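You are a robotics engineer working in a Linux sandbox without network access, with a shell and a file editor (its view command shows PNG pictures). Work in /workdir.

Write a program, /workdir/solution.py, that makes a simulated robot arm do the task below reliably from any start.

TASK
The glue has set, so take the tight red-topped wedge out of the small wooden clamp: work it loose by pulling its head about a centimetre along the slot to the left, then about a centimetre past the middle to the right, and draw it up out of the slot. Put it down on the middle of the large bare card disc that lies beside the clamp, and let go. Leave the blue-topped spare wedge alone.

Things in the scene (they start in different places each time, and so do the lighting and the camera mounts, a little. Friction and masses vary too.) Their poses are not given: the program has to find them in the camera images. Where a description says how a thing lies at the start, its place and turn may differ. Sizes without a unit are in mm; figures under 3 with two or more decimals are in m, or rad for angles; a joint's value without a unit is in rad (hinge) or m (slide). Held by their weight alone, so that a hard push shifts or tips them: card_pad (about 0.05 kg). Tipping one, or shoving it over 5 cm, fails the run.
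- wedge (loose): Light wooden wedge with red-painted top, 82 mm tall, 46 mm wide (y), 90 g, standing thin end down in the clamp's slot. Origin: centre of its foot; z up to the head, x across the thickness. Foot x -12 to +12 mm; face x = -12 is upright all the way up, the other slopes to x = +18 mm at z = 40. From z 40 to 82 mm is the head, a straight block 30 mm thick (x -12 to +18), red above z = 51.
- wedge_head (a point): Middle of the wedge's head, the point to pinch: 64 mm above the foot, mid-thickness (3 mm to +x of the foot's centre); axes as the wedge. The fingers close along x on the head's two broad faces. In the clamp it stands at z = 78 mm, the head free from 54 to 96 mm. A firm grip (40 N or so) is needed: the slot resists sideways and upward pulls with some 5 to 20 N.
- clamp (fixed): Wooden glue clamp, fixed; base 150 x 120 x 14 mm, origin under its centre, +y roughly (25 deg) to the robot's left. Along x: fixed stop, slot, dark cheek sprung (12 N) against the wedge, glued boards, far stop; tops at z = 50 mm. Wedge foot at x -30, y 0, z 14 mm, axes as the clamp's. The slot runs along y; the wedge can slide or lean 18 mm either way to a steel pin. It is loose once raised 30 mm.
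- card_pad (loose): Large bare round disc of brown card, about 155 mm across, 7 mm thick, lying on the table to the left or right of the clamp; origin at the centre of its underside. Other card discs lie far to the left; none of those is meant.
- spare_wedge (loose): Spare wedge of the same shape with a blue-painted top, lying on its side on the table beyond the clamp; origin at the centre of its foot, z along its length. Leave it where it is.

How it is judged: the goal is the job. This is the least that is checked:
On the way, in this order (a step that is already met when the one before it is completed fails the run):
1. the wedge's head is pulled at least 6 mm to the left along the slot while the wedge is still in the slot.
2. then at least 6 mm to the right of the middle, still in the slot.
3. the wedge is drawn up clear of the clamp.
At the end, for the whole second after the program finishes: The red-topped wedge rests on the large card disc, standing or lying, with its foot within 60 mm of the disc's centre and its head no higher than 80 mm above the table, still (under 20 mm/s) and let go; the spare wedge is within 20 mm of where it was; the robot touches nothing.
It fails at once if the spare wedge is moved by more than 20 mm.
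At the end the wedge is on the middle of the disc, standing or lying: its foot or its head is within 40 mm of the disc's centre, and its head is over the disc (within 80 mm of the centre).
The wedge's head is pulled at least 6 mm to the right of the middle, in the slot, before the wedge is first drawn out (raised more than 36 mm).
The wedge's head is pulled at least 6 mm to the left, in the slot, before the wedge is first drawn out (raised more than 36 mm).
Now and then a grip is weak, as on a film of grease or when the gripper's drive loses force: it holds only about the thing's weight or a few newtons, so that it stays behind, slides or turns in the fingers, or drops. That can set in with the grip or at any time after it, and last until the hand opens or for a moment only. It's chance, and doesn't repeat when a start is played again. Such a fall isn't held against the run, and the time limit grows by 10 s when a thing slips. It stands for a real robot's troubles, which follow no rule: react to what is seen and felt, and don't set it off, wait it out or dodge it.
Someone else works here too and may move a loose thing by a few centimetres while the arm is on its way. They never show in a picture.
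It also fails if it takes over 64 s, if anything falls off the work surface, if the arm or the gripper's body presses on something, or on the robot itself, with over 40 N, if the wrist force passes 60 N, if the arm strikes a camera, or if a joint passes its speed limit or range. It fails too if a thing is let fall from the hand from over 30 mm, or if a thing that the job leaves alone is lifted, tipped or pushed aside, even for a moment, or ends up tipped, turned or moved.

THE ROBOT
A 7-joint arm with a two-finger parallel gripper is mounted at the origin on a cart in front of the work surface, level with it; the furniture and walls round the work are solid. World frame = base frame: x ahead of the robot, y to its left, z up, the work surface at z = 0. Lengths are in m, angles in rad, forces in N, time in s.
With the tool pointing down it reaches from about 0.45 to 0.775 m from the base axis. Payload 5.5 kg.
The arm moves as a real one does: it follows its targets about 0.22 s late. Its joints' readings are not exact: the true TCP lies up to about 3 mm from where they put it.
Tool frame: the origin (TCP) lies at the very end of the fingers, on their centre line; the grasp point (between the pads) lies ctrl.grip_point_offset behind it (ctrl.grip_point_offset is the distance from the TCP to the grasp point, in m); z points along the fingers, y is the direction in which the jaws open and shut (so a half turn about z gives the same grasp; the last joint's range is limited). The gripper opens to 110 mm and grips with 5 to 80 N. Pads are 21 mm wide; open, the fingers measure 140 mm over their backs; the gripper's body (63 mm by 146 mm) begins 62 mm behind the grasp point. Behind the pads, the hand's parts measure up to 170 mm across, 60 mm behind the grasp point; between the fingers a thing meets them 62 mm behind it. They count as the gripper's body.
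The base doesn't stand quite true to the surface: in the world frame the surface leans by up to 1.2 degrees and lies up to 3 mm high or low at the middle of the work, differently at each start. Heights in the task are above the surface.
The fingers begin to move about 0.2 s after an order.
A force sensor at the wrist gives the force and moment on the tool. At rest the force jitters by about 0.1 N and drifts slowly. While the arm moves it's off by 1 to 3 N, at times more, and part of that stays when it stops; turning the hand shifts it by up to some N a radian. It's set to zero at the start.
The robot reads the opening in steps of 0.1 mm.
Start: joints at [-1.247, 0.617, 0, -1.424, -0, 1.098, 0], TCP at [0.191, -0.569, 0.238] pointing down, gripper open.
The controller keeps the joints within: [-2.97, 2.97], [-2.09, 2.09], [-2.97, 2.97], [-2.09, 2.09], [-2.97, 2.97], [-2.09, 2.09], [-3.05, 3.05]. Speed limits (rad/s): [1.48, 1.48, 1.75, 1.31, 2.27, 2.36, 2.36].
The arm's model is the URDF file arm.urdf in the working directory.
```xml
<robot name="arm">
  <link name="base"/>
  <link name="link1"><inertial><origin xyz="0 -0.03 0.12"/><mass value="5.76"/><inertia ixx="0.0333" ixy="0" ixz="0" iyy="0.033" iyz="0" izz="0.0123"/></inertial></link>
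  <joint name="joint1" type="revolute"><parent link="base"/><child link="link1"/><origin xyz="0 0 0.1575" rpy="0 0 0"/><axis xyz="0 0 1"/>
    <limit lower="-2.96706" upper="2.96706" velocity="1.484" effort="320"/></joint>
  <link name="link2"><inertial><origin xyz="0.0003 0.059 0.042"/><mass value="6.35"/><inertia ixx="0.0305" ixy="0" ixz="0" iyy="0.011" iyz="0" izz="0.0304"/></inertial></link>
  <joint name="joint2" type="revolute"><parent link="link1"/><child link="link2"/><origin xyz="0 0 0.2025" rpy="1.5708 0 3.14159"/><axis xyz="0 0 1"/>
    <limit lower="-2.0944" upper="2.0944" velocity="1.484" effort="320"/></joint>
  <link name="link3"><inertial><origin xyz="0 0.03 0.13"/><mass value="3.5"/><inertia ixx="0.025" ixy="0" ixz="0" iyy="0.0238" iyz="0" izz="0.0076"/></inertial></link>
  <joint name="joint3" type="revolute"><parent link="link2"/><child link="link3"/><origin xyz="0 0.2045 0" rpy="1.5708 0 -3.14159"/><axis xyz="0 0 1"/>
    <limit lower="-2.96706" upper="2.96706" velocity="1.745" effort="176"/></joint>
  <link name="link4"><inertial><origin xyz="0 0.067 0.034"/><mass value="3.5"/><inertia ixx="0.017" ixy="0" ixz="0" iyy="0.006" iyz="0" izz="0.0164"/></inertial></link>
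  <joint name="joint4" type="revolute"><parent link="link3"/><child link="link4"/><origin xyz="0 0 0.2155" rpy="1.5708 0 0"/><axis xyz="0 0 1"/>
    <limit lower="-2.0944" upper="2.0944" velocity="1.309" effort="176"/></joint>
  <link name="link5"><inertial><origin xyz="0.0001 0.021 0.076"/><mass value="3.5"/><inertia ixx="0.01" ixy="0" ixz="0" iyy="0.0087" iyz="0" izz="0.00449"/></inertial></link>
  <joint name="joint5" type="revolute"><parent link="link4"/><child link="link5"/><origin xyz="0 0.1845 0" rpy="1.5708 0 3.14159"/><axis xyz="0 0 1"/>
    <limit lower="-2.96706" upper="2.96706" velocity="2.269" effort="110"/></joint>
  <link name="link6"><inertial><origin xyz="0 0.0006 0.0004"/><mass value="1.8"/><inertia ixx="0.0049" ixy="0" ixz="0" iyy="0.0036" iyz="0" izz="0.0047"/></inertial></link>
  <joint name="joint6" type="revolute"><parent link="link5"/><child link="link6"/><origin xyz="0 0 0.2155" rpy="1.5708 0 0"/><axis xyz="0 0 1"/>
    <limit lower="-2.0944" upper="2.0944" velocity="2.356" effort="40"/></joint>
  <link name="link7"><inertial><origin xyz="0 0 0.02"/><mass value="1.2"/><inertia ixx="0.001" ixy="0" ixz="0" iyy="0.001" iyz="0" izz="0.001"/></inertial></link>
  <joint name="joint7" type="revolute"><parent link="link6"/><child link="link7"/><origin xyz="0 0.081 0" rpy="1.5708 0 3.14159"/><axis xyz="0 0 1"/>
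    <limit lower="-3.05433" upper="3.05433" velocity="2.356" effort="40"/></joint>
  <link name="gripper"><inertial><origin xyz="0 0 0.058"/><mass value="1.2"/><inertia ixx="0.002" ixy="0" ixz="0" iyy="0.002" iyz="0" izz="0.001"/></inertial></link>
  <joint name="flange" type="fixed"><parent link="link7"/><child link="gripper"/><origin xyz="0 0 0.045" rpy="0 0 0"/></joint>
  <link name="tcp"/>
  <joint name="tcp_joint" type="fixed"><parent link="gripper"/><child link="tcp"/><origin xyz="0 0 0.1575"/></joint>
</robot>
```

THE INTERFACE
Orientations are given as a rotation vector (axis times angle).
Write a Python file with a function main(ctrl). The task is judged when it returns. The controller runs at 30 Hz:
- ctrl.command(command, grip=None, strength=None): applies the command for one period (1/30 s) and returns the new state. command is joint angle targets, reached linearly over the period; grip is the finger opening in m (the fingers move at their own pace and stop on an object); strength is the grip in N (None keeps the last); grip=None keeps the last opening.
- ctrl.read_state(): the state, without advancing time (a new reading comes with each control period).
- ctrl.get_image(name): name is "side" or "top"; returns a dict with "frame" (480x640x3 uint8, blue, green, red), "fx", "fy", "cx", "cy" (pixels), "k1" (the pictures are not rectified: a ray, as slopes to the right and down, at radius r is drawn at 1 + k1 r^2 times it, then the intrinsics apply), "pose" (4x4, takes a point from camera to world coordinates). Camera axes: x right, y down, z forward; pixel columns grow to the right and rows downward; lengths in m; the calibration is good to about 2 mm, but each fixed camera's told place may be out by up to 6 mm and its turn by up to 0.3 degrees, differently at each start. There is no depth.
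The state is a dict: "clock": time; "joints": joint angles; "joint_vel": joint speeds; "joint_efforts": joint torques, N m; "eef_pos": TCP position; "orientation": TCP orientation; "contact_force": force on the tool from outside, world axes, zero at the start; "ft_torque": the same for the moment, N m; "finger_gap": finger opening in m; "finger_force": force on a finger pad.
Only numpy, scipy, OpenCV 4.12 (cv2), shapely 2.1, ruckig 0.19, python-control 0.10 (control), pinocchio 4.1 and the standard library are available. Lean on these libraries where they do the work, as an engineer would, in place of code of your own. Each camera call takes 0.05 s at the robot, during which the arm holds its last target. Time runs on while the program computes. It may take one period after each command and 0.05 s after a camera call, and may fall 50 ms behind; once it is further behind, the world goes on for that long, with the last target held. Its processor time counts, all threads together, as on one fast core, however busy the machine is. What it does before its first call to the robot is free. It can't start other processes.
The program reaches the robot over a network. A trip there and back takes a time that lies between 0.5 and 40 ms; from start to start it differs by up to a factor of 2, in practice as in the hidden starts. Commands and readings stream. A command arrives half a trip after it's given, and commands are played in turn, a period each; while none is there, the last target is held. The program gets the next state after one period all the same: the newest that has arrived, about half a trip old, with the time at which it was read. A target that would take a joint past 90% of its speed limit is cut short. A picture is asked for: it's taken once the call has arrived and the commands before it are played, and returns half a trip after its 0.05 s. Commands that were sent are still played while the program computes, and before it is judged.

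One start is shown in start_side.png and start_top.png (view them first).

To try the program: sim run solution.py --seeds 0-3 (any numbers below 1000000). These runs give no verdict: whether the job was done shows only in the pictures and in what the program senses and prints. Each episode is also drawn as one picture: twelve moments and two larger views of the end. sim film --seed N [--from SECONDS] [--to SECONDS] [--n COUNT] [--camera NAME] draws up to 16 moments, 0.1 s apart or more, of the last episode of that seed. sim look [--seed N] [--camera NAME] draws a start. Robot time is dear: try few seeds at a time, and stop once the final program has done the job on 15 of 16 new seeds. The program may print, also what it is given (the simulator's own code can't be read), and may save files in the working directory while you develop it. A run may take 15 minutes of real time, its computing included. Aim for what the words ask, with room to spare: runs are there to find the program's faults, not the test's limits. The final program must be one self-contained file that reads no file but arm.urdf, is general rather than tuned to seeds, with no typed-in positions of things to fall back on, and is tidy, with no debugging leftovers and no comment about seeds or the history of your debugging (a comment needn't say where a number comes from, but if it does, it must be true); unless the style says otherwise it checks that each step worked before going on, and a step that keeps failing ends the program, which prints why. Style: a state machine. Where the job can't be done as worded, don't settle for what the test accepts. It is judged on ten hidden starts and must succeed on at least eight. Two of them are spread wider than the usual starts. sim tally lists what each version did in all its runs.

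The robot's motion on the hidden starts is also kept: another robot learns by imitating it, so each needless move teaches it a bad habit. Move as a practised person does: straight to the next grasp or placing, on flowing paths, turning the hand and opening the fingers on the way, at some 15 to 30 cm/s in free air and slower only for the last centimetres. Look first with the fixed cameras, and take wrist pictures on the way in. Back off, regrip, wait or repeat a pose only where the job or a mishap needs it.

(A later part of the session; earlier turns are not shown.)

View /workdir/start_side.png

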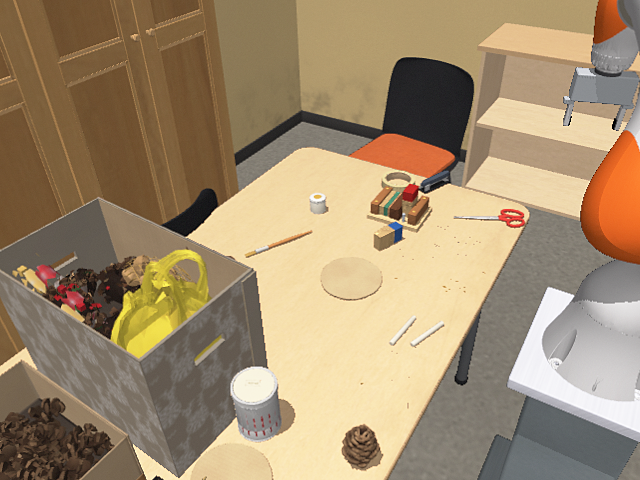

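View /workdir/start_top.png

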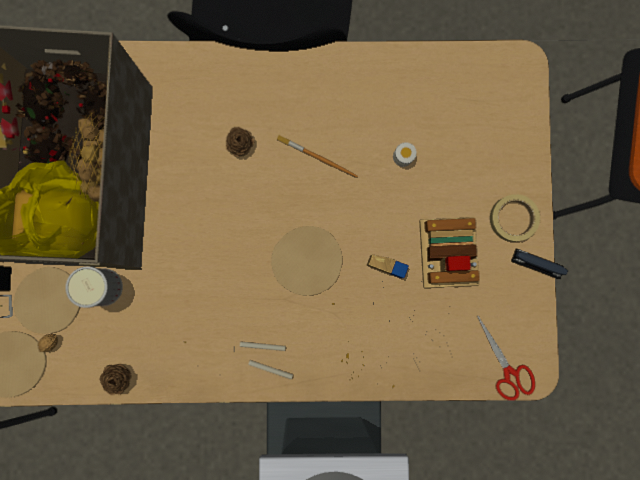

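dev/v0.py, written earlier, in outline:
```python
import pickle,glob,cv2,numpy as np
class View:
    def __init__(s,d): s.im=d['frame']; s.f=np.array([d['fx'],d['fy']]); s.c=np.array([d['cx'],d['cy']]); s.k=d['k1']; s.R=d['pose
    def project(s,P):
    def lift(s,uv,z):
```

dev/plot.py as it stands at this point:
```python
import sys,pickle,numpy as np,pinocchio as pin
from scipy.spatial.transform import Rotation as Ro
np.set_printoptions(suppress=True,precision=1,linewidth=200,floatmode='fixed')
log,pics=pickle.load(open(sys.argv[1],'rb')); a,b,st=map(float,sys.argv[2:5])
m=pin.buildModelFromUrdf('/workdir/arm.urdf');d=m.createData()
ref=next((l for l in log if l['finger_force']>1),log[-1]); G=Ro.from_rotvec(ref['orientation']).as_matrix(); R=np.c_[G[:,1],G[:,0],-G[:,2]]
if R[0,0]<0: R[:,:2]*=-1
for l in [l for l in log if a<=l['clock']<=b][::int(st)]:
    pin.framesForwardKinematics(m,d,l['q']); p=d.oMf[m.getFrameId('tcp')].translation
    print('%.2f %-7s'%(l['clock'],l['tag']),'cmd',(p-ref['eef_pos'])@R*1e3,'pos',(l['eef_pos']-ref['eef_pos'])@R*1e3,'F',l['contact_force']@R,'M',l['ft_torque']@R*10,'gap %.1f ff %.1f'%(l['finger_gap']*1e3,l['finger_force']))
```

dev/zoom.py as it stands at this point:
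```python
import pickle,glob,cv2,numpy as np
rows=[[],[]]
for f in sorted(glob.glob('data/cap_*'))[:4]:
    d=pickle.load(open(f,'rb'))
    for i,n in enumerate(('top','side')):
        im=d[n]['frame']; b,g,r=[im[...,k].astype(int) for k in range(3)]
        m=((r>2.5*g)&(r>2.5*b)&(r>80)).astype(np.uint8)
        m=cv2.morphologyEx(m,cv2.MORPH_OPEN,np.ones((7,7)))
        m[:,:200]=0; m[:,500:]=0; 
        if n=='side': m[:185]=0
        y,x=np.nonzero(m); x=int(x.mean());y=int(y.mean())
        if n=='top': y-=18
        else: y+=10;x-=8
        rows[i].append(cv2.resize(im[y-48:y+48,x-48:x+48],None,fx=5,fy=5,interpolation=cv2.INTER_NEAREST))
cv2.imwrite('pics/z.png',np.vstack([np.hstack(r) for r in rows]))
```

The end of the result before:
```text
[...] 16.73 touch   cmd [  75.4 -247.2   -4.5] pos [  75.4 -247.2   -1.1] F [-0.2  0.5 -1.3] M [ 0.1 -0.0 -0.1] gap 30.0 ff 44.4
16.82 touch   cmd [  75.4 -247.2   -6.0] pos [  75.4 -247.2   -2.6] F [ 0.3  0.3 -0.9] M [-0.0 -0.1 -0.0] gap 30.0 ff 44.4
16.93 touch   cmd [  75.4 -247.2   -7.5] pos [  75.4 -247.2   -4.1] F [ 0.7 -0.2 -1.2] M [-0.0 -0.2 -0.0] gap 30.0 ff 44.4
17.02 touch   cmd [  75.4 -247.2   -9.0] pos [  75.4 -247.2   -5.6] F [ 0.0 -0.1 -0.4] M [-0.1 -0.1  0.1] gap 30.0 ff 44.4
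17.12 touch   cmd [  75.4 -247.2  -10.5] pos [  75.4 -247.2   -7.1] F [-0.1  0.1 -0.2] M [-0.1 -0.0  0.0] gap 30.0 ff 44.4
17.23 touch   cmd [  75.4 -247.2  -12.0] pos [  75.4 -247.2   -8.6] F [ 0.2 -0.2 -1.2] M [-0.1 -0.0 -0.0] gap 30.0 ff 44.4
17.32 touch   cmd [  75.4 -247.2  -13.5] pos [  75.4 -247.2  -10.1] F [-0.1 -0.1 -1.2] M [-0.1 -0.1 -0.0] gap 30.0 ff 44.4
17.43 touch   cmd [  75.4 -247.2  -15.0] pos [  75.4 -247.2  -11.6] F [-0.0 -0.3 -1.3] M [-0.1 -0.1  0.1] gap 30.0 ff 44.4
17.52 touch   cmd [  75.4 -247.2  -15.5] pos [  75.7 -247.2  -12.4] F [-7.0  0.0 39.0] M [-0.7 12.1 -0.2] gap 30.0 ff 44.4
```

```bash
cd /workdir; cat > dev/pics.py <<'E'
import sys; sys.path.insert(0,'dev')
from v0 import *
rows=[]
for f in sys.argv[1:]:
    log,pics=pickle.load(open(f,'rb')); row=[]
    for p in pics[2:]:
        if p['name']!='side': continue
        x,y=View(p).project(p['after']['eef_pos']).astype(int)
        im=cv2.resize(p['frame'][y-48:y+32,x-40:x+40],None,fx=5,fy=5,interpolation=cv2.INTER_NEAREST); cv2.putText(im,p['tag'],(5,20),0,.7,(255,0,0),2); row.append(im)
    row=(row+[row[0]*0]*8)[:8]; rows+=[np.hstack(row[:4]),np.hstack(row[4:])]
cv2.imwrite('pics/z.png',np.vstack(rows))
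E
python3 dev/pics.py data/exp_0.pkl data/exp_3.pkl; python3 dev/plot.py data/exp_3.pkl 4.2 11.5 4
```

View /workdir/pics/z.png

View /workdir/pics/film_18_0.png

```text
4.22 soft    cmd [-0.0  0.0 -0.0] pos [-0.0  0.0  0.1] F [-0.0  0.0 -0.3] M [-0.1 -0.1  0.0] gap 70.0 ff 0.0
4.35 soft    cmd [-0.0  0.0 -0.0] pos [-0.0  0.0  0.0] F [-0.3 -0.0 -0.3] M [-0.1 -0.0  0.0] gap 70.0 ff 0.0
4.48 soft    cmd [-0.0  0.0 -0.0] pos [-0.0  0.0  0.0] F [-0.2 -0.0 -0.2] M [-0.1  0.0  0.0] gap 53.0 ff 0.0
4.62 soft    cmd [-0.0  0.0 -0.0] pos [-0.7  0.0 -0.1] F [-9.7 -0.2  7.6] M [-0.2 20.1 -0.3] gap 31.0 ff 6.2
4.75 soft    cmd [-0.0  0.0 -0.0] pos [-0.7  0.0 -0.1] F [-9.6 -0.2  7.6] M [-0.2 20.3 -0.4] gap 31.0 ff 6.2
4.88 soft    cmd [-0.0  0.0 -0.0] pos [-0.7  0.0 -0.1] F [-9.7 -0.2  7.7] M [-0.1 20.2 -0.4] gap 31.0 ff 6.2
5.02 soft    cmd [-0.0  0.0 -0.0] pos [-0.7  0.0 -0.1] F [-9.7 -0.1  7.6] M [-0.2 20.2 -0.4] gap 31.0 ff 6.2
5.15 soft    cmd [-0.0  0.0 -0.0] pos [-0.7  0.0 -0.1] F [-9.7 -0.1  7.5] M [-0.2 20.2 -0.4] gap 31.0 ff 6.2
5.28 centre  cmd [-0.3  0.0  0.0] pos [-0.7  0.0 -0.1] F [-9.6 -0.2  7.4] M [-0.2 20.2 -0.4] gap 31.0 ff 6.2
5.42 centre  cmd [-0.5  0.0  0.0] pos [-0.8 -0.0 -0.1] F [-9.0 -0.4  6.7] M [-0.6 18.7 -0.5] gap 31.0 ff 6.1
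5.55 centre  cmd [-0.5  0.0  0.0] pos [-1.0 -0.0 -0.1] F [-8.1 -0.8  5.1] M [-1.1 17.2 -0.4] gap 31.0 ff 6.1
5.68 centre  cmd [-0.5  0.0  0.0] pos [-1.1 -0.0 -0.1] F [-7.9 -0.7  5.0] M [-1.2 16.5 -0.5] gap 30.9 ff 6.1
5.82 firm    cmd [-0.5  0.0  0.0] pos [-1.3 -0.0 -0.1] F [-10.9  -0.6   8.8] M [-1.1 23.6 -0.6] gap 30.3 ff 44.6
5.95 firm    cmd [-0.5  0.0  0.0] pos [-1.3 -0.0 -0.1] F [-10.4  -0.6   7.9] M [-1.0 22.6 -0.7] gap 30.3 ff 44.6
6.08 firm    cmd [-0.5  0.0  0.0] pos [-1.3 -0.0 -0.1] F [-10.5  -0.6   7.7] M [-1.1 22.5 -0.7] gap 30.3 ff 44.6
6.22 firm    cmd [-0.5  0.0  0.0] pos [-1.3 -0.0 -0.1] F [-10.6  -0.6   7.9] M [-1.1 22.5 -0.6] gap 30.3 ff 44.6
6.43 left    cmd [-0.5  0.6  0.0] pos [-1.3 -0.0 -0.1] F [-10.4  -0.6   7.8] M [-1.0 22.5 -0.6] gap 30.3 ff 44.6
6.57 left    cmd [-0.5  4.1  0.0] pos [-1.3  0.2 -0.1] F [-10.7  -3.4   7.6] M [-6.9 23.2 -0.7] gap 30.3 ff 44.6
6.70 left    cmd [-0.5  7.9  0.0] pos [-1.3  1.7 -0.0] F [-11.7  -6.5   8.6] M [-14.6  24.9   0.1] gap 30.3 ff 44.6
6.83 left    cmd [-0.5 10.8  0.0] pos [-1.3  4.9  0.0] F [-12.1  -6.9   8.5] M [-15.0  24.7   0.1] gap 30.3 ff 44.6
6.97 left    cmd [-0.5 11.0  0.0] pos [-1.3  8.0  0.0] F [-11.5  -6.4   8.9] M [-15.0  24.6   0.2] gap 30.3 ff 44.6
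7.10 left    cmd [-0.5 11.0  0.0] pos [-1.3  9.7  0.0] F [-11.4  -7.2   9.3] M [-15.3  24.3   0.2] gap 30.3 ff 44.6
7.23 left    cmd [-0.5 11.0  0.0] pos [-1.3 10.2  0.0] F [-11.1  -7.5   9.1] M [-15.4  24.1   0.2] gap 30.3 ff 44.6
7.37 left    cmd [-0.5 11.0  0.0] pos [-1.3 10.4  0.0] F [-11.3  -7.4   9.2] M [-15.7  24.3   0.2] gap 30.3 ff 44.6
7.58 right   cmd [-0.5 10.4  0.0] pos [-1.3 10.4  0.0] F [-11.4  -8.0   9.0] M [-16.6  24.3   0.1] gap 30.3 ff 44.6
7.71 right   cmd [-0.5  6.8  0.0] pos [-1.3 10.2  0.0] F [-11.4  -4.6   8.9] M [-9.8 24.1  0.1] gap 30.3 ff 44.6
7.84 right   cmd [-0.5  2.9  0.0] pos [-1.3  9.0 -0.0] F [-10.9   7.1  13.6] M [16.4 22.0 -2.0] gap 30.3 ff 44.7
7.97 right   cmd [-0.5 -1.0  0.0] pos [-1.2  6.2  0.0] F [-10.9   9.2  14.5] M [20.0 22.6 -1.7] gap 30.3 ff 44.7
8.11 right   cmd [-0.5 -4.8  0.0] pos [-1.3  2.5  0.0] F [-11.0   8.4  14.9] M [19.6 23.1 -1.6] gap 30.3 ff 44.8
8.24 right   cmd [-0.5 -8.7  0.0] pos [-1.3 -1.3 -0.0] F [-11.3   8.6  13.7] M [19.2 23.5 -1.6] gap 30.3 ff 44.8
8.38 right   cmd [ -0.5 -11.0   0.0] pos [-1.3 -5.2 -0.0] F [-11.2   8.0  13.7] M [18.7 24.0 -1.6] gap 30.3 ff 44.8
8.51 right   cmd [ -0.5 -11.0   0.0] pos [-1.3 -8.3 -0.0] F [-11.3   7.9  12.8] M [18.2 24.3 -1.6] gap 30.3 ff 44.8
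8.64 right   cmd [ -0.5 -11.0   0.0] pos [-1.4 -9.7 -0.0] F [-11.5   8.4  12.8] M [18.3 24.3 -1.5] gap 30.3 ff 44.8
8.78 right   cmd [ -0.5 -11.0   0.0] pos [ -1.4 -10.2  -0.0] F [-11.5   8.7  12.8] M [18.3 24.4 -1.5] gap 30.3 ff 44.8
8.91 right   cmd [ -0.5 -11.0   0.0] pos [ -1.4 -10.3  -0.0] F [-11.6   9.3  13.3] M [19.9 24.4 -1.6] gap 30.3 ff 44.8
9.12 mid     cmd [-0.5 -9.7  0.0] pos [ -1.3 -10.3  -0.0] F [-11.4   9.1  13.2] M [19.7 24.4 -1.6] gap 30.3 ff 44.8
9.25 mid     cmd [-0.5 -6.0  0.0] pos [-1.3 -9.9 -0.1] F [-11.3   3.1   8.4] M [ 6.9 23.6 -1.4] gap 30.3 ff 44.7
9.38 mid     cmd [-0.5 -2.2  0.0] pos [-1.4 -8.4 -0.1] F [-12.7  -6.6   7.2] M [-13.9  26.4   0.1] gap 30.3 ff 44.6
9.52 mid     cmd [-0.5 -0.0  0.0] pos [-1.4 -5.2 -0.0] F [-11.8  -6.6   7.9] M [-13.8  25.6  -0.0] gap 30.3 ff 44.6
9.65 mid     cmd [-0.5  0.0  0.0] pos [-1.4 -2.3 -0.0] F [-12.0  -6.4   7.7] M [-13.9  25.6   0.1] gap 30.3 ff 44.6
9.78 mid     cmd [-0.5  0.0  0.0] pos [-1.4 -1.1 -0.0] F [-11.8  -6.5   8.1] M [-14.1  25.2   0.1] gap 30.3 ff 44.6
9.99 up      cmd [-0.5  0.0  0.0] pos [-1.4 -0.6 -0.0] F [-11.8  -6.6   8.0] M [-14.2  25.2   0.0] gap 30.3 ff 44.6
10.12 up      cmd [-0.5  0.0  3.0] pos [-1.4 -0.5  0.0] F [-11.4  -6.5   5.7] M [-14.5  24.4   0.0] gap 30.3 ff 44.6
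10.26 up      cmd [-0.5  0.0 12.6] pos [-1.5 -0.0  1.2] F [-8.4 -1.8 -3.8] M [-2.3 17.6 -0.6] gap 30.3 ff 44.5
10.39 up      cmd [-0.5  0.0 23.2] pos [-1.5  0.1  6.9] F [-8.5  0.6 -4.1] M [-0.2 18.7 -1.0] gap 30.3 ff 44.5
10.53 up      cmd [-0.5  0.0 33.8] pos [-1.4  0.1 15.8] F [-9.3  0.1 -2.9] M [-0.1 21.3 -1.0] gap 30.4 ff 44.6
10.66 up      cmd [-0.5  0.0 44.5] pos [-1.5  0.1 25.8] F [-9.5 -0.1 -2.8] M [-0.3 23.3 -0.9] gap 30.4 ff 44.8
10.79 up      cmd [-0.5  0.0 55.1] pos [-0.8  0.0 36.5] F [-0.2  0.2 -1.6] M [-0.2 -0.4 -0.0] gap 30.3 ff 44.4
10.93 up      cmd [-0.5  0.0 63.4] pos [-0.4 -0.0 47.2] F [-0.3 -0.1 -1.0] M [-0.1 -0.1  0.1] gap 30.3 ff 44.4
11.06 up      cmd [-0.5  0.0 65.0] pos [-0.4 -0.0 56.7] F [-0.4  0.2 -0.2] M [-0.1 -0.1 -0.1] gap 30.3 ff 44.4
11.27 up      cmd [-0.5  0.0 65.0] pos [-0.5 -0.0 63.5] F [-0.4 -0.2 -1.7] M [-0.3 -0.0  0.1] gap 30.3 ff 44.4
11.40 up      cmd [-0.5  0.0 65.0] pos [-0.5  0.0 64.5] F [-0.1 -0.1 -1.7] M [-0.2 -0.0  0.0] gap 30.3 ff 44.4
```

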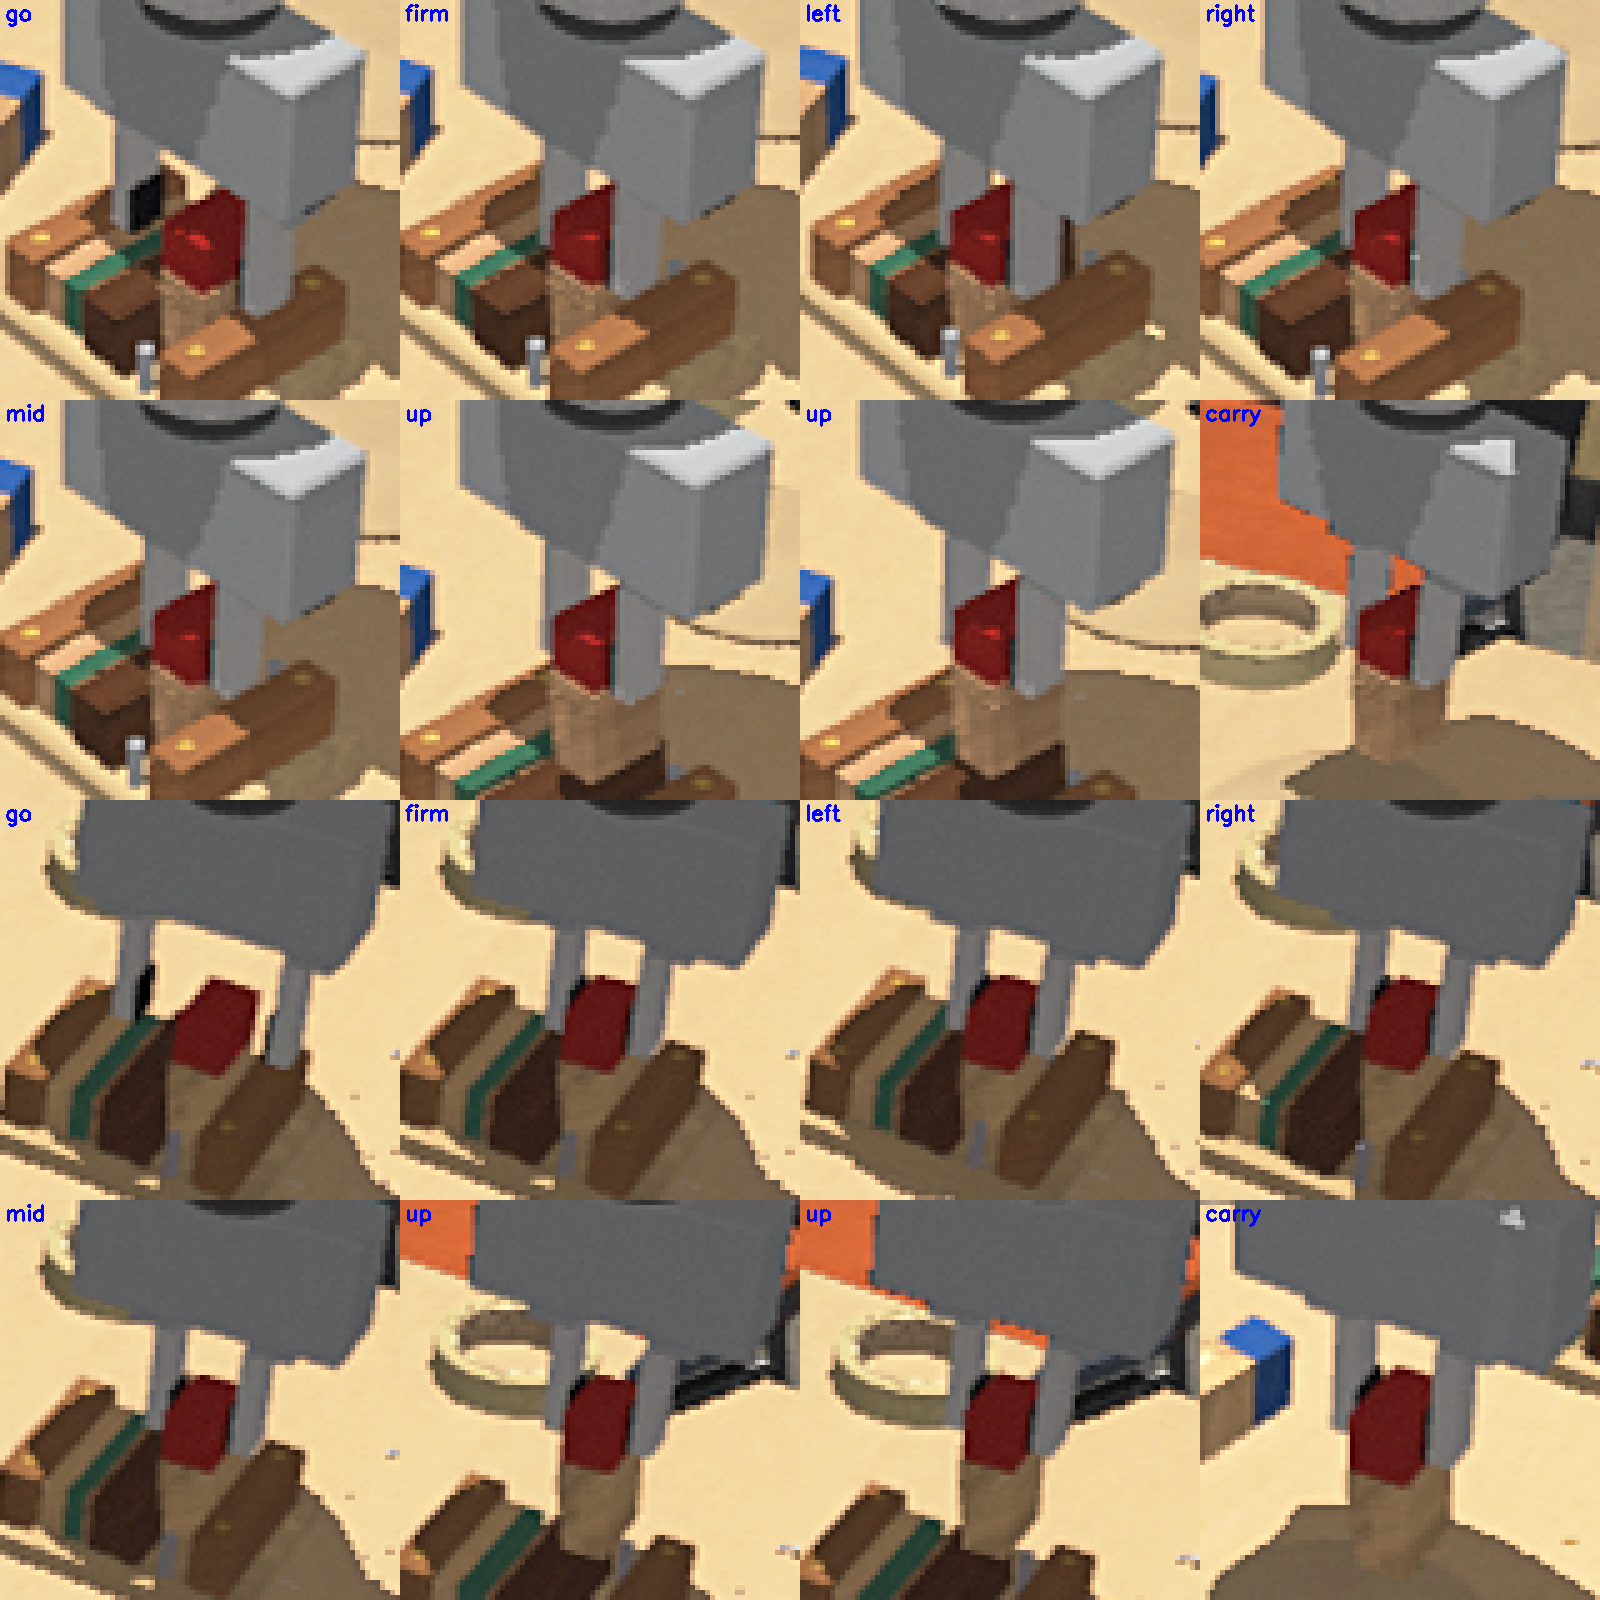

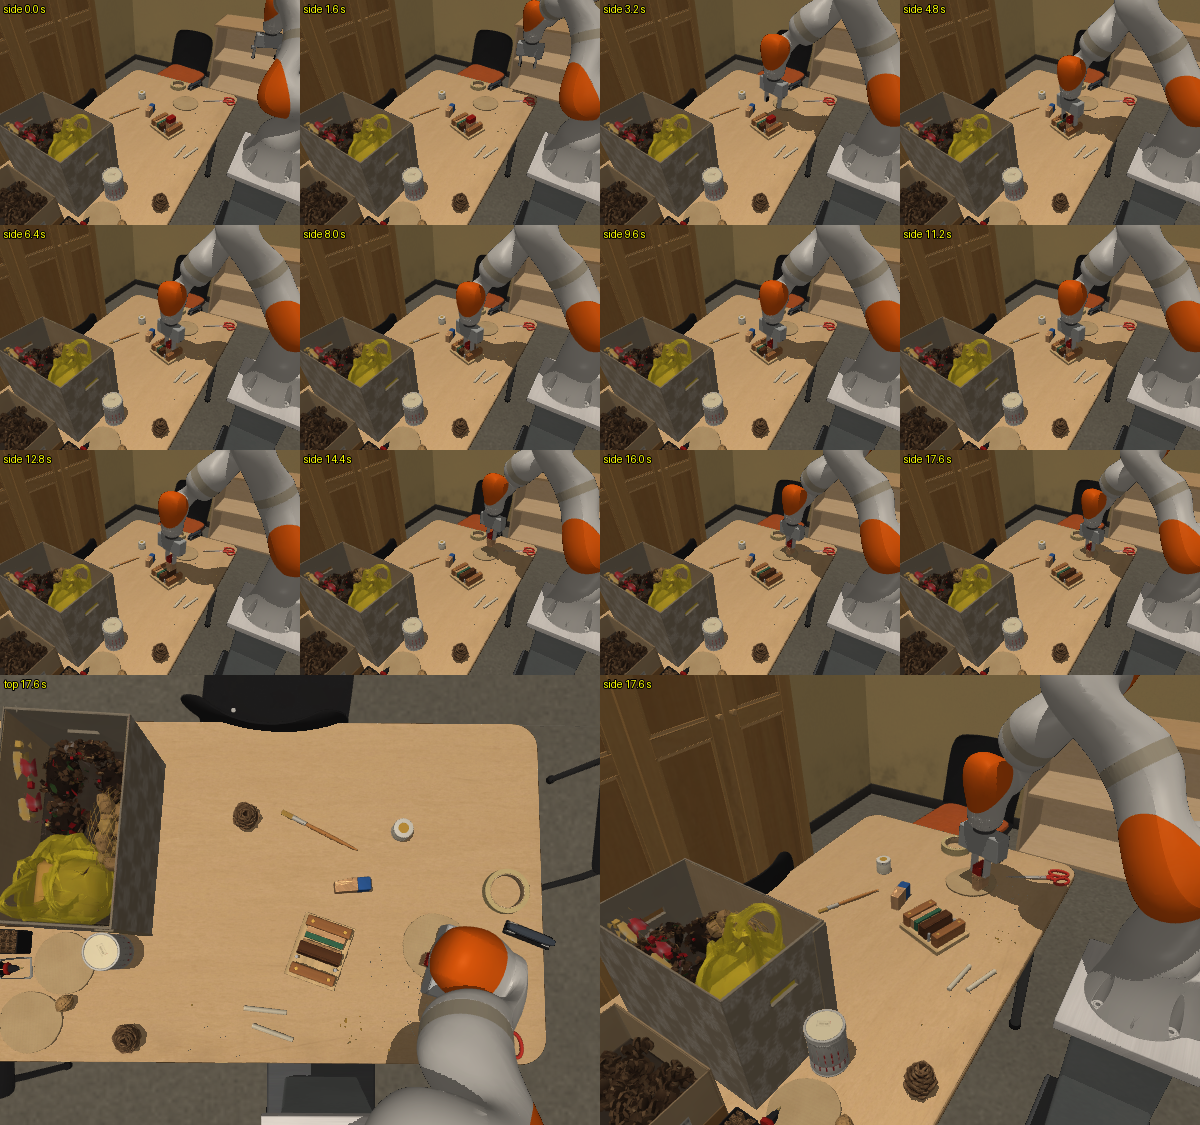

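```bash
cd /workdir; cat > dev/p1.py <<'E'
"""Work the red-topped wedge out of the glue clamp and put it on the card disc.

The job is a state machine (class Job): every state does one step, checks it with the cameras,
the fingers or the wrist sensor, and names the next state. Lengths are in m, forces in N.
"""
import itertools
from collections import Counter, namedtuple

import cv2
import numpy as np
import pinocchio as pin
import ruckig
from scipy.optimize import least_squares
from scipy.spatial.transform import Rotation

DT = 1 / 30
UP = np.array([0.0, 0.0, 1.0])


def box(low, high):
    """The eight corners of a box."""
    return np.array(list(itertools.product(*zip(low, high))))


# The wedge, in its own axes about the middle of its head.
WEDGE_SIZE = np.array([0.030, 0.046, 0.082])
WEDGE = box((-0.015, -0.023, -0.064), (0.015, 0.023, 0.018))
RED_PART = box((-0.015, -0.023, -0.013), (0.015, 0.023, 0.018))
WOOD_PART = box((-0.015, -0.023, -0.064), (0.015, 0.023, -0.013))

# The clamp, in its own axes.
HEAD_IN_SLOT = np.array([-0.027, 0.0, 0.078])
SCREWS = np.array([[x, y, 0.051] for x in (-0.054, 0.0575) for y in (-0.038, 0.038)])
GREEN_BOARD = np.array([[0.025, y, 0.050] for y in np.linspace(-0.04, 0.04, 17)])
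CLAMP_TOP = 0.050
SLOT_DEPTH = 0.036

DISC_RADIUS = 0.0775
DISC_THICKNESS = 0.007
WORK_AREA = np.array([[0.30, -0.45], [0.85, 0.45]])  # the part of the table that is searched


class Failure(Exception):
    """The job cannot go on."""


class Pose(namedtuple("Pose", "pos rot")):
    """A position and a rotation matrix."""

    def to_world(self, points):
        return self.pos + points @ self.rot.T

    def to_local(self, points):
        return (points - self.pos) @ self.rot


def turn(rotvec):
    return Rotation.from_rotvec(rotvec).as_matrix()


def unit(vector):
    return vector / np.linalg.norm(vector, axis=-1, keepdims=True)


# ---------------------------------------------------------------------------------- seeing

Outline = namedtuple("Outline", "view pixels hidden")


class View:
    """One picture with its camera model; `shift` corrects the camera's told place."""

    def __init__(self, picture, shift=0.0):
        self.image = picture["frame"].astype(np.float32)
        self.focal = np.array([picture["fx"], picture["fy"]])
        self.centre = np.array([picture["cx"], picture["cy"]])
        self.k1 = picture["k1"]
        pose = np.asarray(picture["pose"])
        self.camera = Pose(pose[:3, 3] + shift, pose[:3, :3])
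        b, g, r = cv2.split(self.image)
        self.redness = (r - 2.5 * g + 1.5 * np.minimum(b, 1.3 * g)) / (r + 20)
        self.redness[r < b] = 0

    def project(self, points):
        local = self.camera.to_local(points)
        slope = local[..., :2] / local[..., 2:]
        return slope * (1 + self.k1 * (slope ** 2).sum(-1, keepdims=True)) * self.focal + self.centre

    def lift(self, pixels, z):
        """The points at height z that are seen at these pixels."""
        slope = drawn = (np.asarray(pixels) - self.centre) / self.focal
        for _ in range(4):
            slope = drawn / (1 + self.k1 * (slope ** 2).sum(-1, keepdims=True))
        ray = np.concatenate([slope, np.ones_like(slope[..., :1])], -1) @ self.camera.rot.T
        return self.camera.pos + ray * (z - self.camera.pos[2]) / ray[..., 2:]

    def sample(self, channel, grid):
        """The values of an image channel at a 2-D grid of world points."""
        return cv2.remap(channel, self.project(grid).astype(np.float32), None, cv2.INTER_LINEAR)

    def patches(self, mask, z):
        """The middles, taken at height z, of the mask's head-sized patches in the work area."""
        mask = cv2.morphologyEx(mask.astype(np.uint8), cv2.MORPH_OPEN, np.ones((5, 5)))
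        _, _, stats, centres = cv2.connectedComponentsWithStats(mask)
        area = stats[:, cv2.CC_STAT_AREA]
        points = self.lift(centres[(area > 70) & (area < 1000)], z)
        return points[((points[:, :2] > WORK_AREA[0]) & (points[:, :2] < WORK_AREA[1])).all(1)]

    def red_outline(self, point, radius=26, zoom=4):
        """The outline of the red patch near a world point, or None if there is none.

        Where it borders on the grey hand it is marked hidden: the patch may go on behind.
        """
        middle = np.round(self.project(point))
        window = (2 * radius + 1,) * 2
        red = cv2.getRectSubPix(self.redness, window, tuple(middle))
        level = np.sort(cv2.blur(red, (3, 3)), axis=None)[-30]
        if level < 0.22:
            return None
        mask = (cv2.resize(red, None, fx=zoom, fy=zoom) > 0.45 * level).astype(np.uint8)
        mask = cv2.morphologyEx(mask, cv2.MORPH_OPEN, cv2.getStructuringElement(cv2.MORPH_ELLIPSE, (13, 13)))
        contours, _ = cv2.findContours(mask, cv2.RETR_EXTERNAL, cv2.CHAIN_APPROX_NONE)
        contours = [c for c in contours if cv2.contourArea(c) > 40 * zoom ** 2]
        if not contours:
            return None
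        pixels = (max(contours, key=cv2.contourArea)[::zoom, 0] + 0.5) / zoom - 0.5
        b, _, r = cv2.split(cv2.getRectSubPix(self.image, window, tuple(middle)))
        grey = cv2.dilate((r - b < 0.15 * r + 6).astype(np.uint8), np.ones((5, 5)))
        column, row = np.round(pixels).astype(int).T
        return Outline(self, pixels + middle - radius, grey[row, column] > 0)


def outline_error(outline, wedge):
    """How far (in pixels) each outline point lies outside the red part of a wedge at this pose."""
    corners = outline.view.project(wedge.to_world(RED_PART))
    hull = corners[cv2.convexHull(corners.astype(np.float32), returnPoints=False)[:, 0]]
    normals = unit(np.roll(hull, -1, axis=0) - hull)[:, ::-1] * [1, -1]
    error = (outline.pixels @ normals.T - (hull * normals).sum(1)).max(1) + 0.2
    return np.where(outline.hidden, np.maximum(error, 0), error)


def fit_wedge(outlines, guess, slack):
    """Fit the wedge's pose to red outlines; returns it and the share of outline it leaves unexplained.

    `slack` is how far the guess may be out: along, then about, the wedge's three axes.
    """
    def moved(u):
        step = u * slack
        return Pose(guess.to_world(step[:3]), guess.rot @ pin.exp3(step[3:]))

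    def errors(u):
        wedge = moved(u)
        return np.concatenate([outline_error(outline, wedge) for outline in outlines])

    def residuals(u):
        error = errors(u)
        return np.r_[error / (1 + error ** 2) ** 0.35, u]

    u = least_squares(residuals, np.zeros(6), method="lm", x_scale=1.0, ftol=1e-4, max_nfev=150).x
    return moved(u), np.mean(np.minimum(errors(u) ** 2 / 4, 1))


def triangulate(views, points, z, z_doubt):
    """Where two cameras' lines of sight meet, given that the height is about z.

    Also returns how far each line misses that point.
    """
    across = [np.eye(3) - np.outer(ray, ray) for ray in unit(np.array(points) - [v.camera.pos for v in views])]
    weight = (0.004 / z_doubt) ** 2
    point = np.linalg.solve(sum(across) + weight * np.outer(UP, UP),
                            sum(a @ p for a, p in zip(across, points)) + weight * z * UP)
    return point, [a @ (point - p) for a, p in zip(across, points)]


def find_clamp(top):
    """The clamp's pose in the top view: a red patch with the green board beside it, then the screws."""
    _, g, r = cv2.split(top.image)
    greenness = (g - r) / (g + 20)
    turns = turn(np.outer(np.radians(np.arange(-80, 81)), UP))
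    found = []
    for head in top.patches(top.redness > 0.22, HEAD_IN_SLOT[2] + 0.015):
        origins = head * [1, 1, 0] - turns @ (HEAD_IN_SLOT * [1, 1, 0])
        board = origins[:, None] + GREEN_BOARD @ turns.transpose(0, 2, 1)
        score = cv2.blur(top.sample(greenness, board).mean(1), (1, 7)).ravel()
        best = score.argmax()
        found.append((score[best], Pose(origins[best], turns[best])))
    score, rough = max(found, key=lambda item: item[0], default=(0, None))
    if score < 0.1:
        return None

    wood = np.minimum(top.redness, 0.1)
    spots = cv2.GaussianBlur(wood, (0, 0), 2.0) - cv2.GaussianBlur(wood, (0, 0), 1.0)

    def placed(u):
        return Pose(rough.pos + [u[0], u[1], 0], turn(u[2] * UP) @ rough.rot)

    steps = np.array(list(itertools.product(np.arange(-4, 4.1, 0.5) / 1e3, np.arange(-16, 16.1, 0.5) / 1e3)))
    screws = rough.pos + np.c_[steps, np.zeros(len(steps))][:, None]
    yaws = np.radians(np.arange(-4, 4.1, 0.25))
    score = np.array([top.sample(spots, screws + SCREWS @ placed([0, 0, yaw]).rot.T).sum(1) for yaw in yaws])
    return placed(np.r_[steps[score.max(0).argmax()], yaws[score.max(1).argmax()]])


def find_disc(view, area, z, cell=0.002):
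    """The disc's centre within `area` at height z, and how much of its rim is seen (0 to 1)."""
    reach = int(DISC_RADIUS / cell) + 6
    x, y = (np.arange(low - reach * cell, high + reach * cell, cell) for low, high in np.transpose(area))
    grid = np.stack(np.broadcast_arrays(x[None], y[:, None], z), -1)
    patch = cv2.GaussianBlur(np.log(view.sample(view.image, grid) + 10), (0, 0), 0.8)
    gx, gy = cv2.Sobel(patch, -1, 1, 0, scale=1 / 8), cv2.Sobel(patch, -1, 0, 1, scale=1 / 8)
    energy = (gx * gx + gy * gy).sum(2) + 0.008 ** 2
    dx, dy = np.meshgrid(*[np.arange(-reach, reach + 1) * cell] * 2)
    ring = np.exp(-0.5 * ((np.hypot(dx, dy) - DISC_RADIUS) / 0.002) ** 2)
    ring /= ring.sum()
    angle = 2 * np.arctan2(dy, dx)
    # Every edge counts alike, faint or strong, by how well it runs along the rim.
    score = (cv2.filter2D((gx * gx - gy * gy).sum(2) / energy, -1, ring * np.cos(angle))
             + cv2.filter2D(2 * (gx * gy).sum(2) / energy, -1, ring * np.sin(angle)))
    inner = np.s_[reach:-reach, reach:-reach]
    best = np.unravel_index(score[inner].argmax(), score[inner].shape)
    return grid[inner][best], score[inner][best]
E
cat > dev/t1.py <<'E'
import sys,glob,pickle,time; sys.path.insert(0,'dev')
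from p1 import *
np.set_printoptions(suppress=True,precision=1,linewidth=200,floatmode='fixed')
def start(pt,ps):
    top,side=View(pt),View(ps)
    c=find_clamp(top); g=Pose(c.to_world(HEAD_IN_SLOT),c.rot); sl=np.array([.02,.02,1e-5,1e-5,1e-5,1e-5])
    fits=[]
    for v in(top,side):
        o=v.red_outline(g.pos); fits.append(fit_wedge([o],Pose(v.lift(o.pixels.mean(0),.081)-.003*UP,g.rot),sl))
    P,sh=triangulate([top,side],[f[0].pos for f in fits],.078,.004)
    return top,side,c,fits,P,sh
if __name__=='__main__':
  for f in sorted(glob.glob('data/cap_*')):
    d=pickle.load(open(f,'rb')); t=time.process_time()
    top,side,c,fits,P,sh=start(d['top'],d['side']); t1=time.process_time()
    top,side=View(d['top'],sh[0]),View(d['side'],sh[1])
    z=P[2]-.071; D=[find_disc(v,WORK_AREA,z) for v in (top,side)]; t2=time.process_time()
    Q,m=triangulate([top,side],[x[0] for x in D],z,.006)
    print(f[9:-4],'yaw %.1f'%np.degrees(np.arctan2(c.rot[1,0],c.rot[0,0])),c.to_local(fits[0][0].pos)*1e3,'mis %.2f %.2f'%(fits[0][1],fits[1][1]),P*1e3,sh[0]*1e3,'disc',Q*1e3,(D[1][0]-D[0][0])*1e3,'%.2f %.2f'%(D[0][1],D[1][1]),'t %.2f %.2f'%(t1-t,t2-t1))
  for f in sorted(glob.glob('data/exp_*')):
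    log,pics=pickle.load(open(f,'rb')); top,side,c,fits,P,sh=start(pics[0],pics[1]); print(f,P*1e3)
    W=Pose(P,c.rot); 
    for p in pics[2:]:
        v=View(p,sh[p['name']=='side']); h=p['after']['eef_pos']+.0125*UP; D=find_disc(v,WORK_AREA,P[2]-.071)
        o=v.red_outline(h) if p['name']=='side' else None; s=''
        if o and p['tag'] not in('up','carry'):
            t=time.process_time(); w,m=fit_wedge([o],W,np.array([.005,.02,1e-5,.05,1e-5,1e-5])); s=(W.to_local(w.pos)*1e3,np.degrees(pin.log3(W.rot.T@w.rot)),round(m,2),round(time.process_time()-t,3))
        print('  ',p['name'],p['tag'],'hand',W.to_local(h)*1e3,*s,'disc',D[0]*1e3,'%.2f'%D[1],round(p['after']['clock']-p['before']['clock'],3))
E
python3 dev/t1.py
```

```text
0 yaw -19.5 [-26.6  -0.3  78.0] mis 0.01 0.20 [496.4  38.8  75.0] [-1.7  1.9 -0.0] disc [ 529.3 -236.6    0.7] [-8.0  6.0  0.0] 0.59 0.74 t 0.04 0.08
1 yaw 18.0 [-26.1  -0.3  78.0] mis 0.07 0.08 [487.5 -53.9  81.2] [ 0.4 -2.6  0.2] disc [523.0 315.7   7.0] [-4.0  6.0  0.0] 0.65 0.69 t 0.03 0.07
11 yaw -18.8 [-26.7  -0.7  78.0] mis 0.11 0.27 [493.8 286.1  78.5] [8.2 4.0 0.7] disc [520.0  -8.0   7.5] [0.0 0.0 0.0] 0.73 0.69 t 0.03 0.07
15 yaw -18.0 [-25.8  -0.8  78.0] mis 0.17 0.19 [620.9 155.4  76.6] [-1.4  0.6 -0.1] disc [ 636.3 -221.9    1.0] [-8.0 10.0  0.0] 0.50 0.63 t 0.04 0.07
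17 yaw -5.0 [-27.0   0.2  78.0] mis 0.05 0.15 [536.1 123.5  81.3] [ 1.8 -2.2 -0.1] disc [ 525.1 -175.7    7.6] [-4.0  6.0  0.0] 0.56 0.68 t 0.02 0.07
2 yaw -16.5 [-26.7  -0.7  78.0] mis 0.05 0.23 [590.9 221.1  76.9] [1.6 1.9 0.4] disc [636.5 -70.3   1.0] [-4.0 12.0  0.0] 0.62 0.67 t 0.03 0.07
20 yaw 1.0 [-27.7  -6.6  78.0] mis 0.19 0.11 [ 528.2 -213.6   78.6] [ 6.0  2.3 -0.5] disc [547.5 145.2   6.4] [-6.0  0.0  0.0] 0.72 0.74 t 0.02 0.07
22 yaw 6.0 [-26.8  -0.0  78.0] mis 0.02 0.41 [503.7 -44.7  85.6] [ 1.9 -5.5  0.4] disc [522.1 224.5   0.2] [-18.0  28.0   0.0] 0.54 0.71 t 0.02 0.08
24 yaw 0.3 [-26.6  -5.4  78.0] mis 0.21 0.25 [ 556.3 -182.4   79.6] [ 2.7 -0.1  0.1] disc [568.8 127.8  11.6] [ 0.0 -8.0  0.0] 0.48 0.67 t 0.03 0.07
25 yaw -5.2 [-25.9   0.2  78.0] mis 0.03 0.22 [461.7  92.7  77.9] [ 2.9  1.5 -0.1] disc [ 476.4 -217.4    5.5] [-8.0  0.0  0.0] 0.72 0.71 t 0.02 0.08
3 yaw 3.5 [-27.4  -1.4  78.0] mis 0.09 0.15 [ 498.7 -178.9   77.2] [ 0.3  0.8 -0.1] disc [526.3 128.5   5.4] [0.0 2.0 0.0] 0.46 0.72 t 0.03 0.07
31 yaw -1.5 [-26.7  -0.9  78.0] mis 0.05 0.15 [ 596.9 -102.2   78.0] [-4.4 -2.2 -0.2] disc [636.0 221.9   8.9] [-2.0 -6.0  0.0] 0.51 0.61 t 0.02 0.07
32 yaw -7.2 [-27.1  -1.4  78.0] mis 0.08 0.41 [ 624.4 -191.2   77.4] [-1.1  0.0 -0.1] disc [617.3  95.0   7.8] [ 0.0 -4.0  0.0] 0.50 0.64 t 0.03 0.07
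34 yaw 6.2 [-27.2   2.4  78.0] mis 0.16 0.43 [514.5 208.3  83.9] [ 3.0 -4.1 -0.5] disc [ 567.2 -112.7   -2.8] [-18.0  36.0   0.0] 0.56 0.70 t 0.03 0.08
37 yaw 8.5 [-26.7   0.5  78.0] mis 0.08 0.30 [473.9 -47.3  80.0] [ 0.6 -1.3  0.1] disc [523.1 293.2   3.1] [-6.0 12.0  0.0] 0.59 0.75 t 0.03 0.07
38 yaw 5.2 [-26.6   0.6  78.0] mis 0.12 0.29 [583.2 146.8  78.2] [-2.5 -1.6 -0.3] disc [ 637.7 -190.5    9.5] [ 2.0 -6.0  0.0] 0.56 0.68 t 0.03 0.07
data/exp_0.pkl [496.4  38.8  75.0]
   side go hand [ 5.1 -1.0  3.6] [-1.8 -4.1 -0.0] [ 0.7 -0.0 -0.0] 0.04 0.007 disc [ 524.0 -230.0    4.0] 0.50 0.067
   top go hand [ 5.1 -1.0  3.5] disc [506.0  44.0   4.0] 0.78 0.067
   side firm hand [-1.1 -1.2  3.4] [ 1.9 -4.5  0.0] [ 0.2  0.0 -0.0] 0.0 0.004 disc [ 524.0 -230.0    4.0] 0.48 0.067
   side left hand [-1.4  9.3  3.4] [1.4 5.8 0.0] [ 0.1 -0.0 -0.0] 0.0 0.004 disc [ 524.0 -228.0    4.0] 0.51 0.067
   side right hand [ -0.9 -11.9   3.3] [  1.8 -15.2   0.0] [0.2 0.0 0.0] 0.0 0.004 disc [ 524.0 -230.0    4.0] 0.41 0.067
   side mid hand [-1.2 -1.8  3.3] [ 1.4 -5.1  0.0] [ 0.2  0.0 -0.0] 0.0 0.004 disc [ 524.0 -228.0    4.0] 0.49 0.067
   side up hand [-0.1 -1.1 63.7] disc [ 526.0 -228.0    4.0] 0.49 0.067
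   side up hand [-0.2 -1.1 68.4] disc [ 524.0 -228.0    4.0] 0.49 0.067
   side carry hand [  86.5 -245.9   68.4] disc [ 526.0 -226.0    4.0] 0.69 0.067
   top carry hand [  86.5 -246.0   68.4] disc [ 496.0 -360.0    4.0] 0.83 0.067
data/exp_3.pkl [ 498.7 -178.9   77.2]
   side go hand [2.6 2.6 1.5] [-0.0  1.5 -0.0] [ 3.9 -0.0  0.0] 0.1 0.004 disc [526.0 130.0   6.2] 0.73 0.083
   top go hand [2.6 2.6 1.4] disc [ 520.0 -262.0    6.2] 0.79 0.067
   side firm hand [1.3 2.6 1.3] [ 3.5 -0.6  0.0] [2.6 0.0 0.0] 0.03 0.004 disc [526.0 130.0   6.2] 0.72 0.083
   side left hand [ 1.3 13.0  1.4] [ 3.4 10.1 -0.0] [2.6 0.0 0.0] 0.02 0.004 disc [526.0 130.0   6.2] 0.73 0.075
   side right hand [ 1.4 -7.7  1.3] [  4.2 -10.5   0.0] [3.2 0.0 0.0] 0.03 0.004 disc [526.0 130.0   6.2] 0.73 0.075
   side mid hand [1.3 2.0 1.3] [ 3.4 -1.2  0.0] [2.7 0.0 0.0] 0.02 0.003 disc [526.0 130.0   6.2] 0.73 0.075
   side up hand [ 2.2  2.6 61.6] disc [526.0 130.0   6.2] 0.73 0.075
   side up hand [ 2.1  2.6 66.2] disc [526.0 130.0   6.2] 0.73 0.075
   side carry hand [ 20.4 301.7  66.3] disc [524.0 132.0   6.2] 0.62 0.075
   top carry hand [ 20.4 301.9  66.3] disc [506.0 166.0   6.2] 0.81 0.075
```

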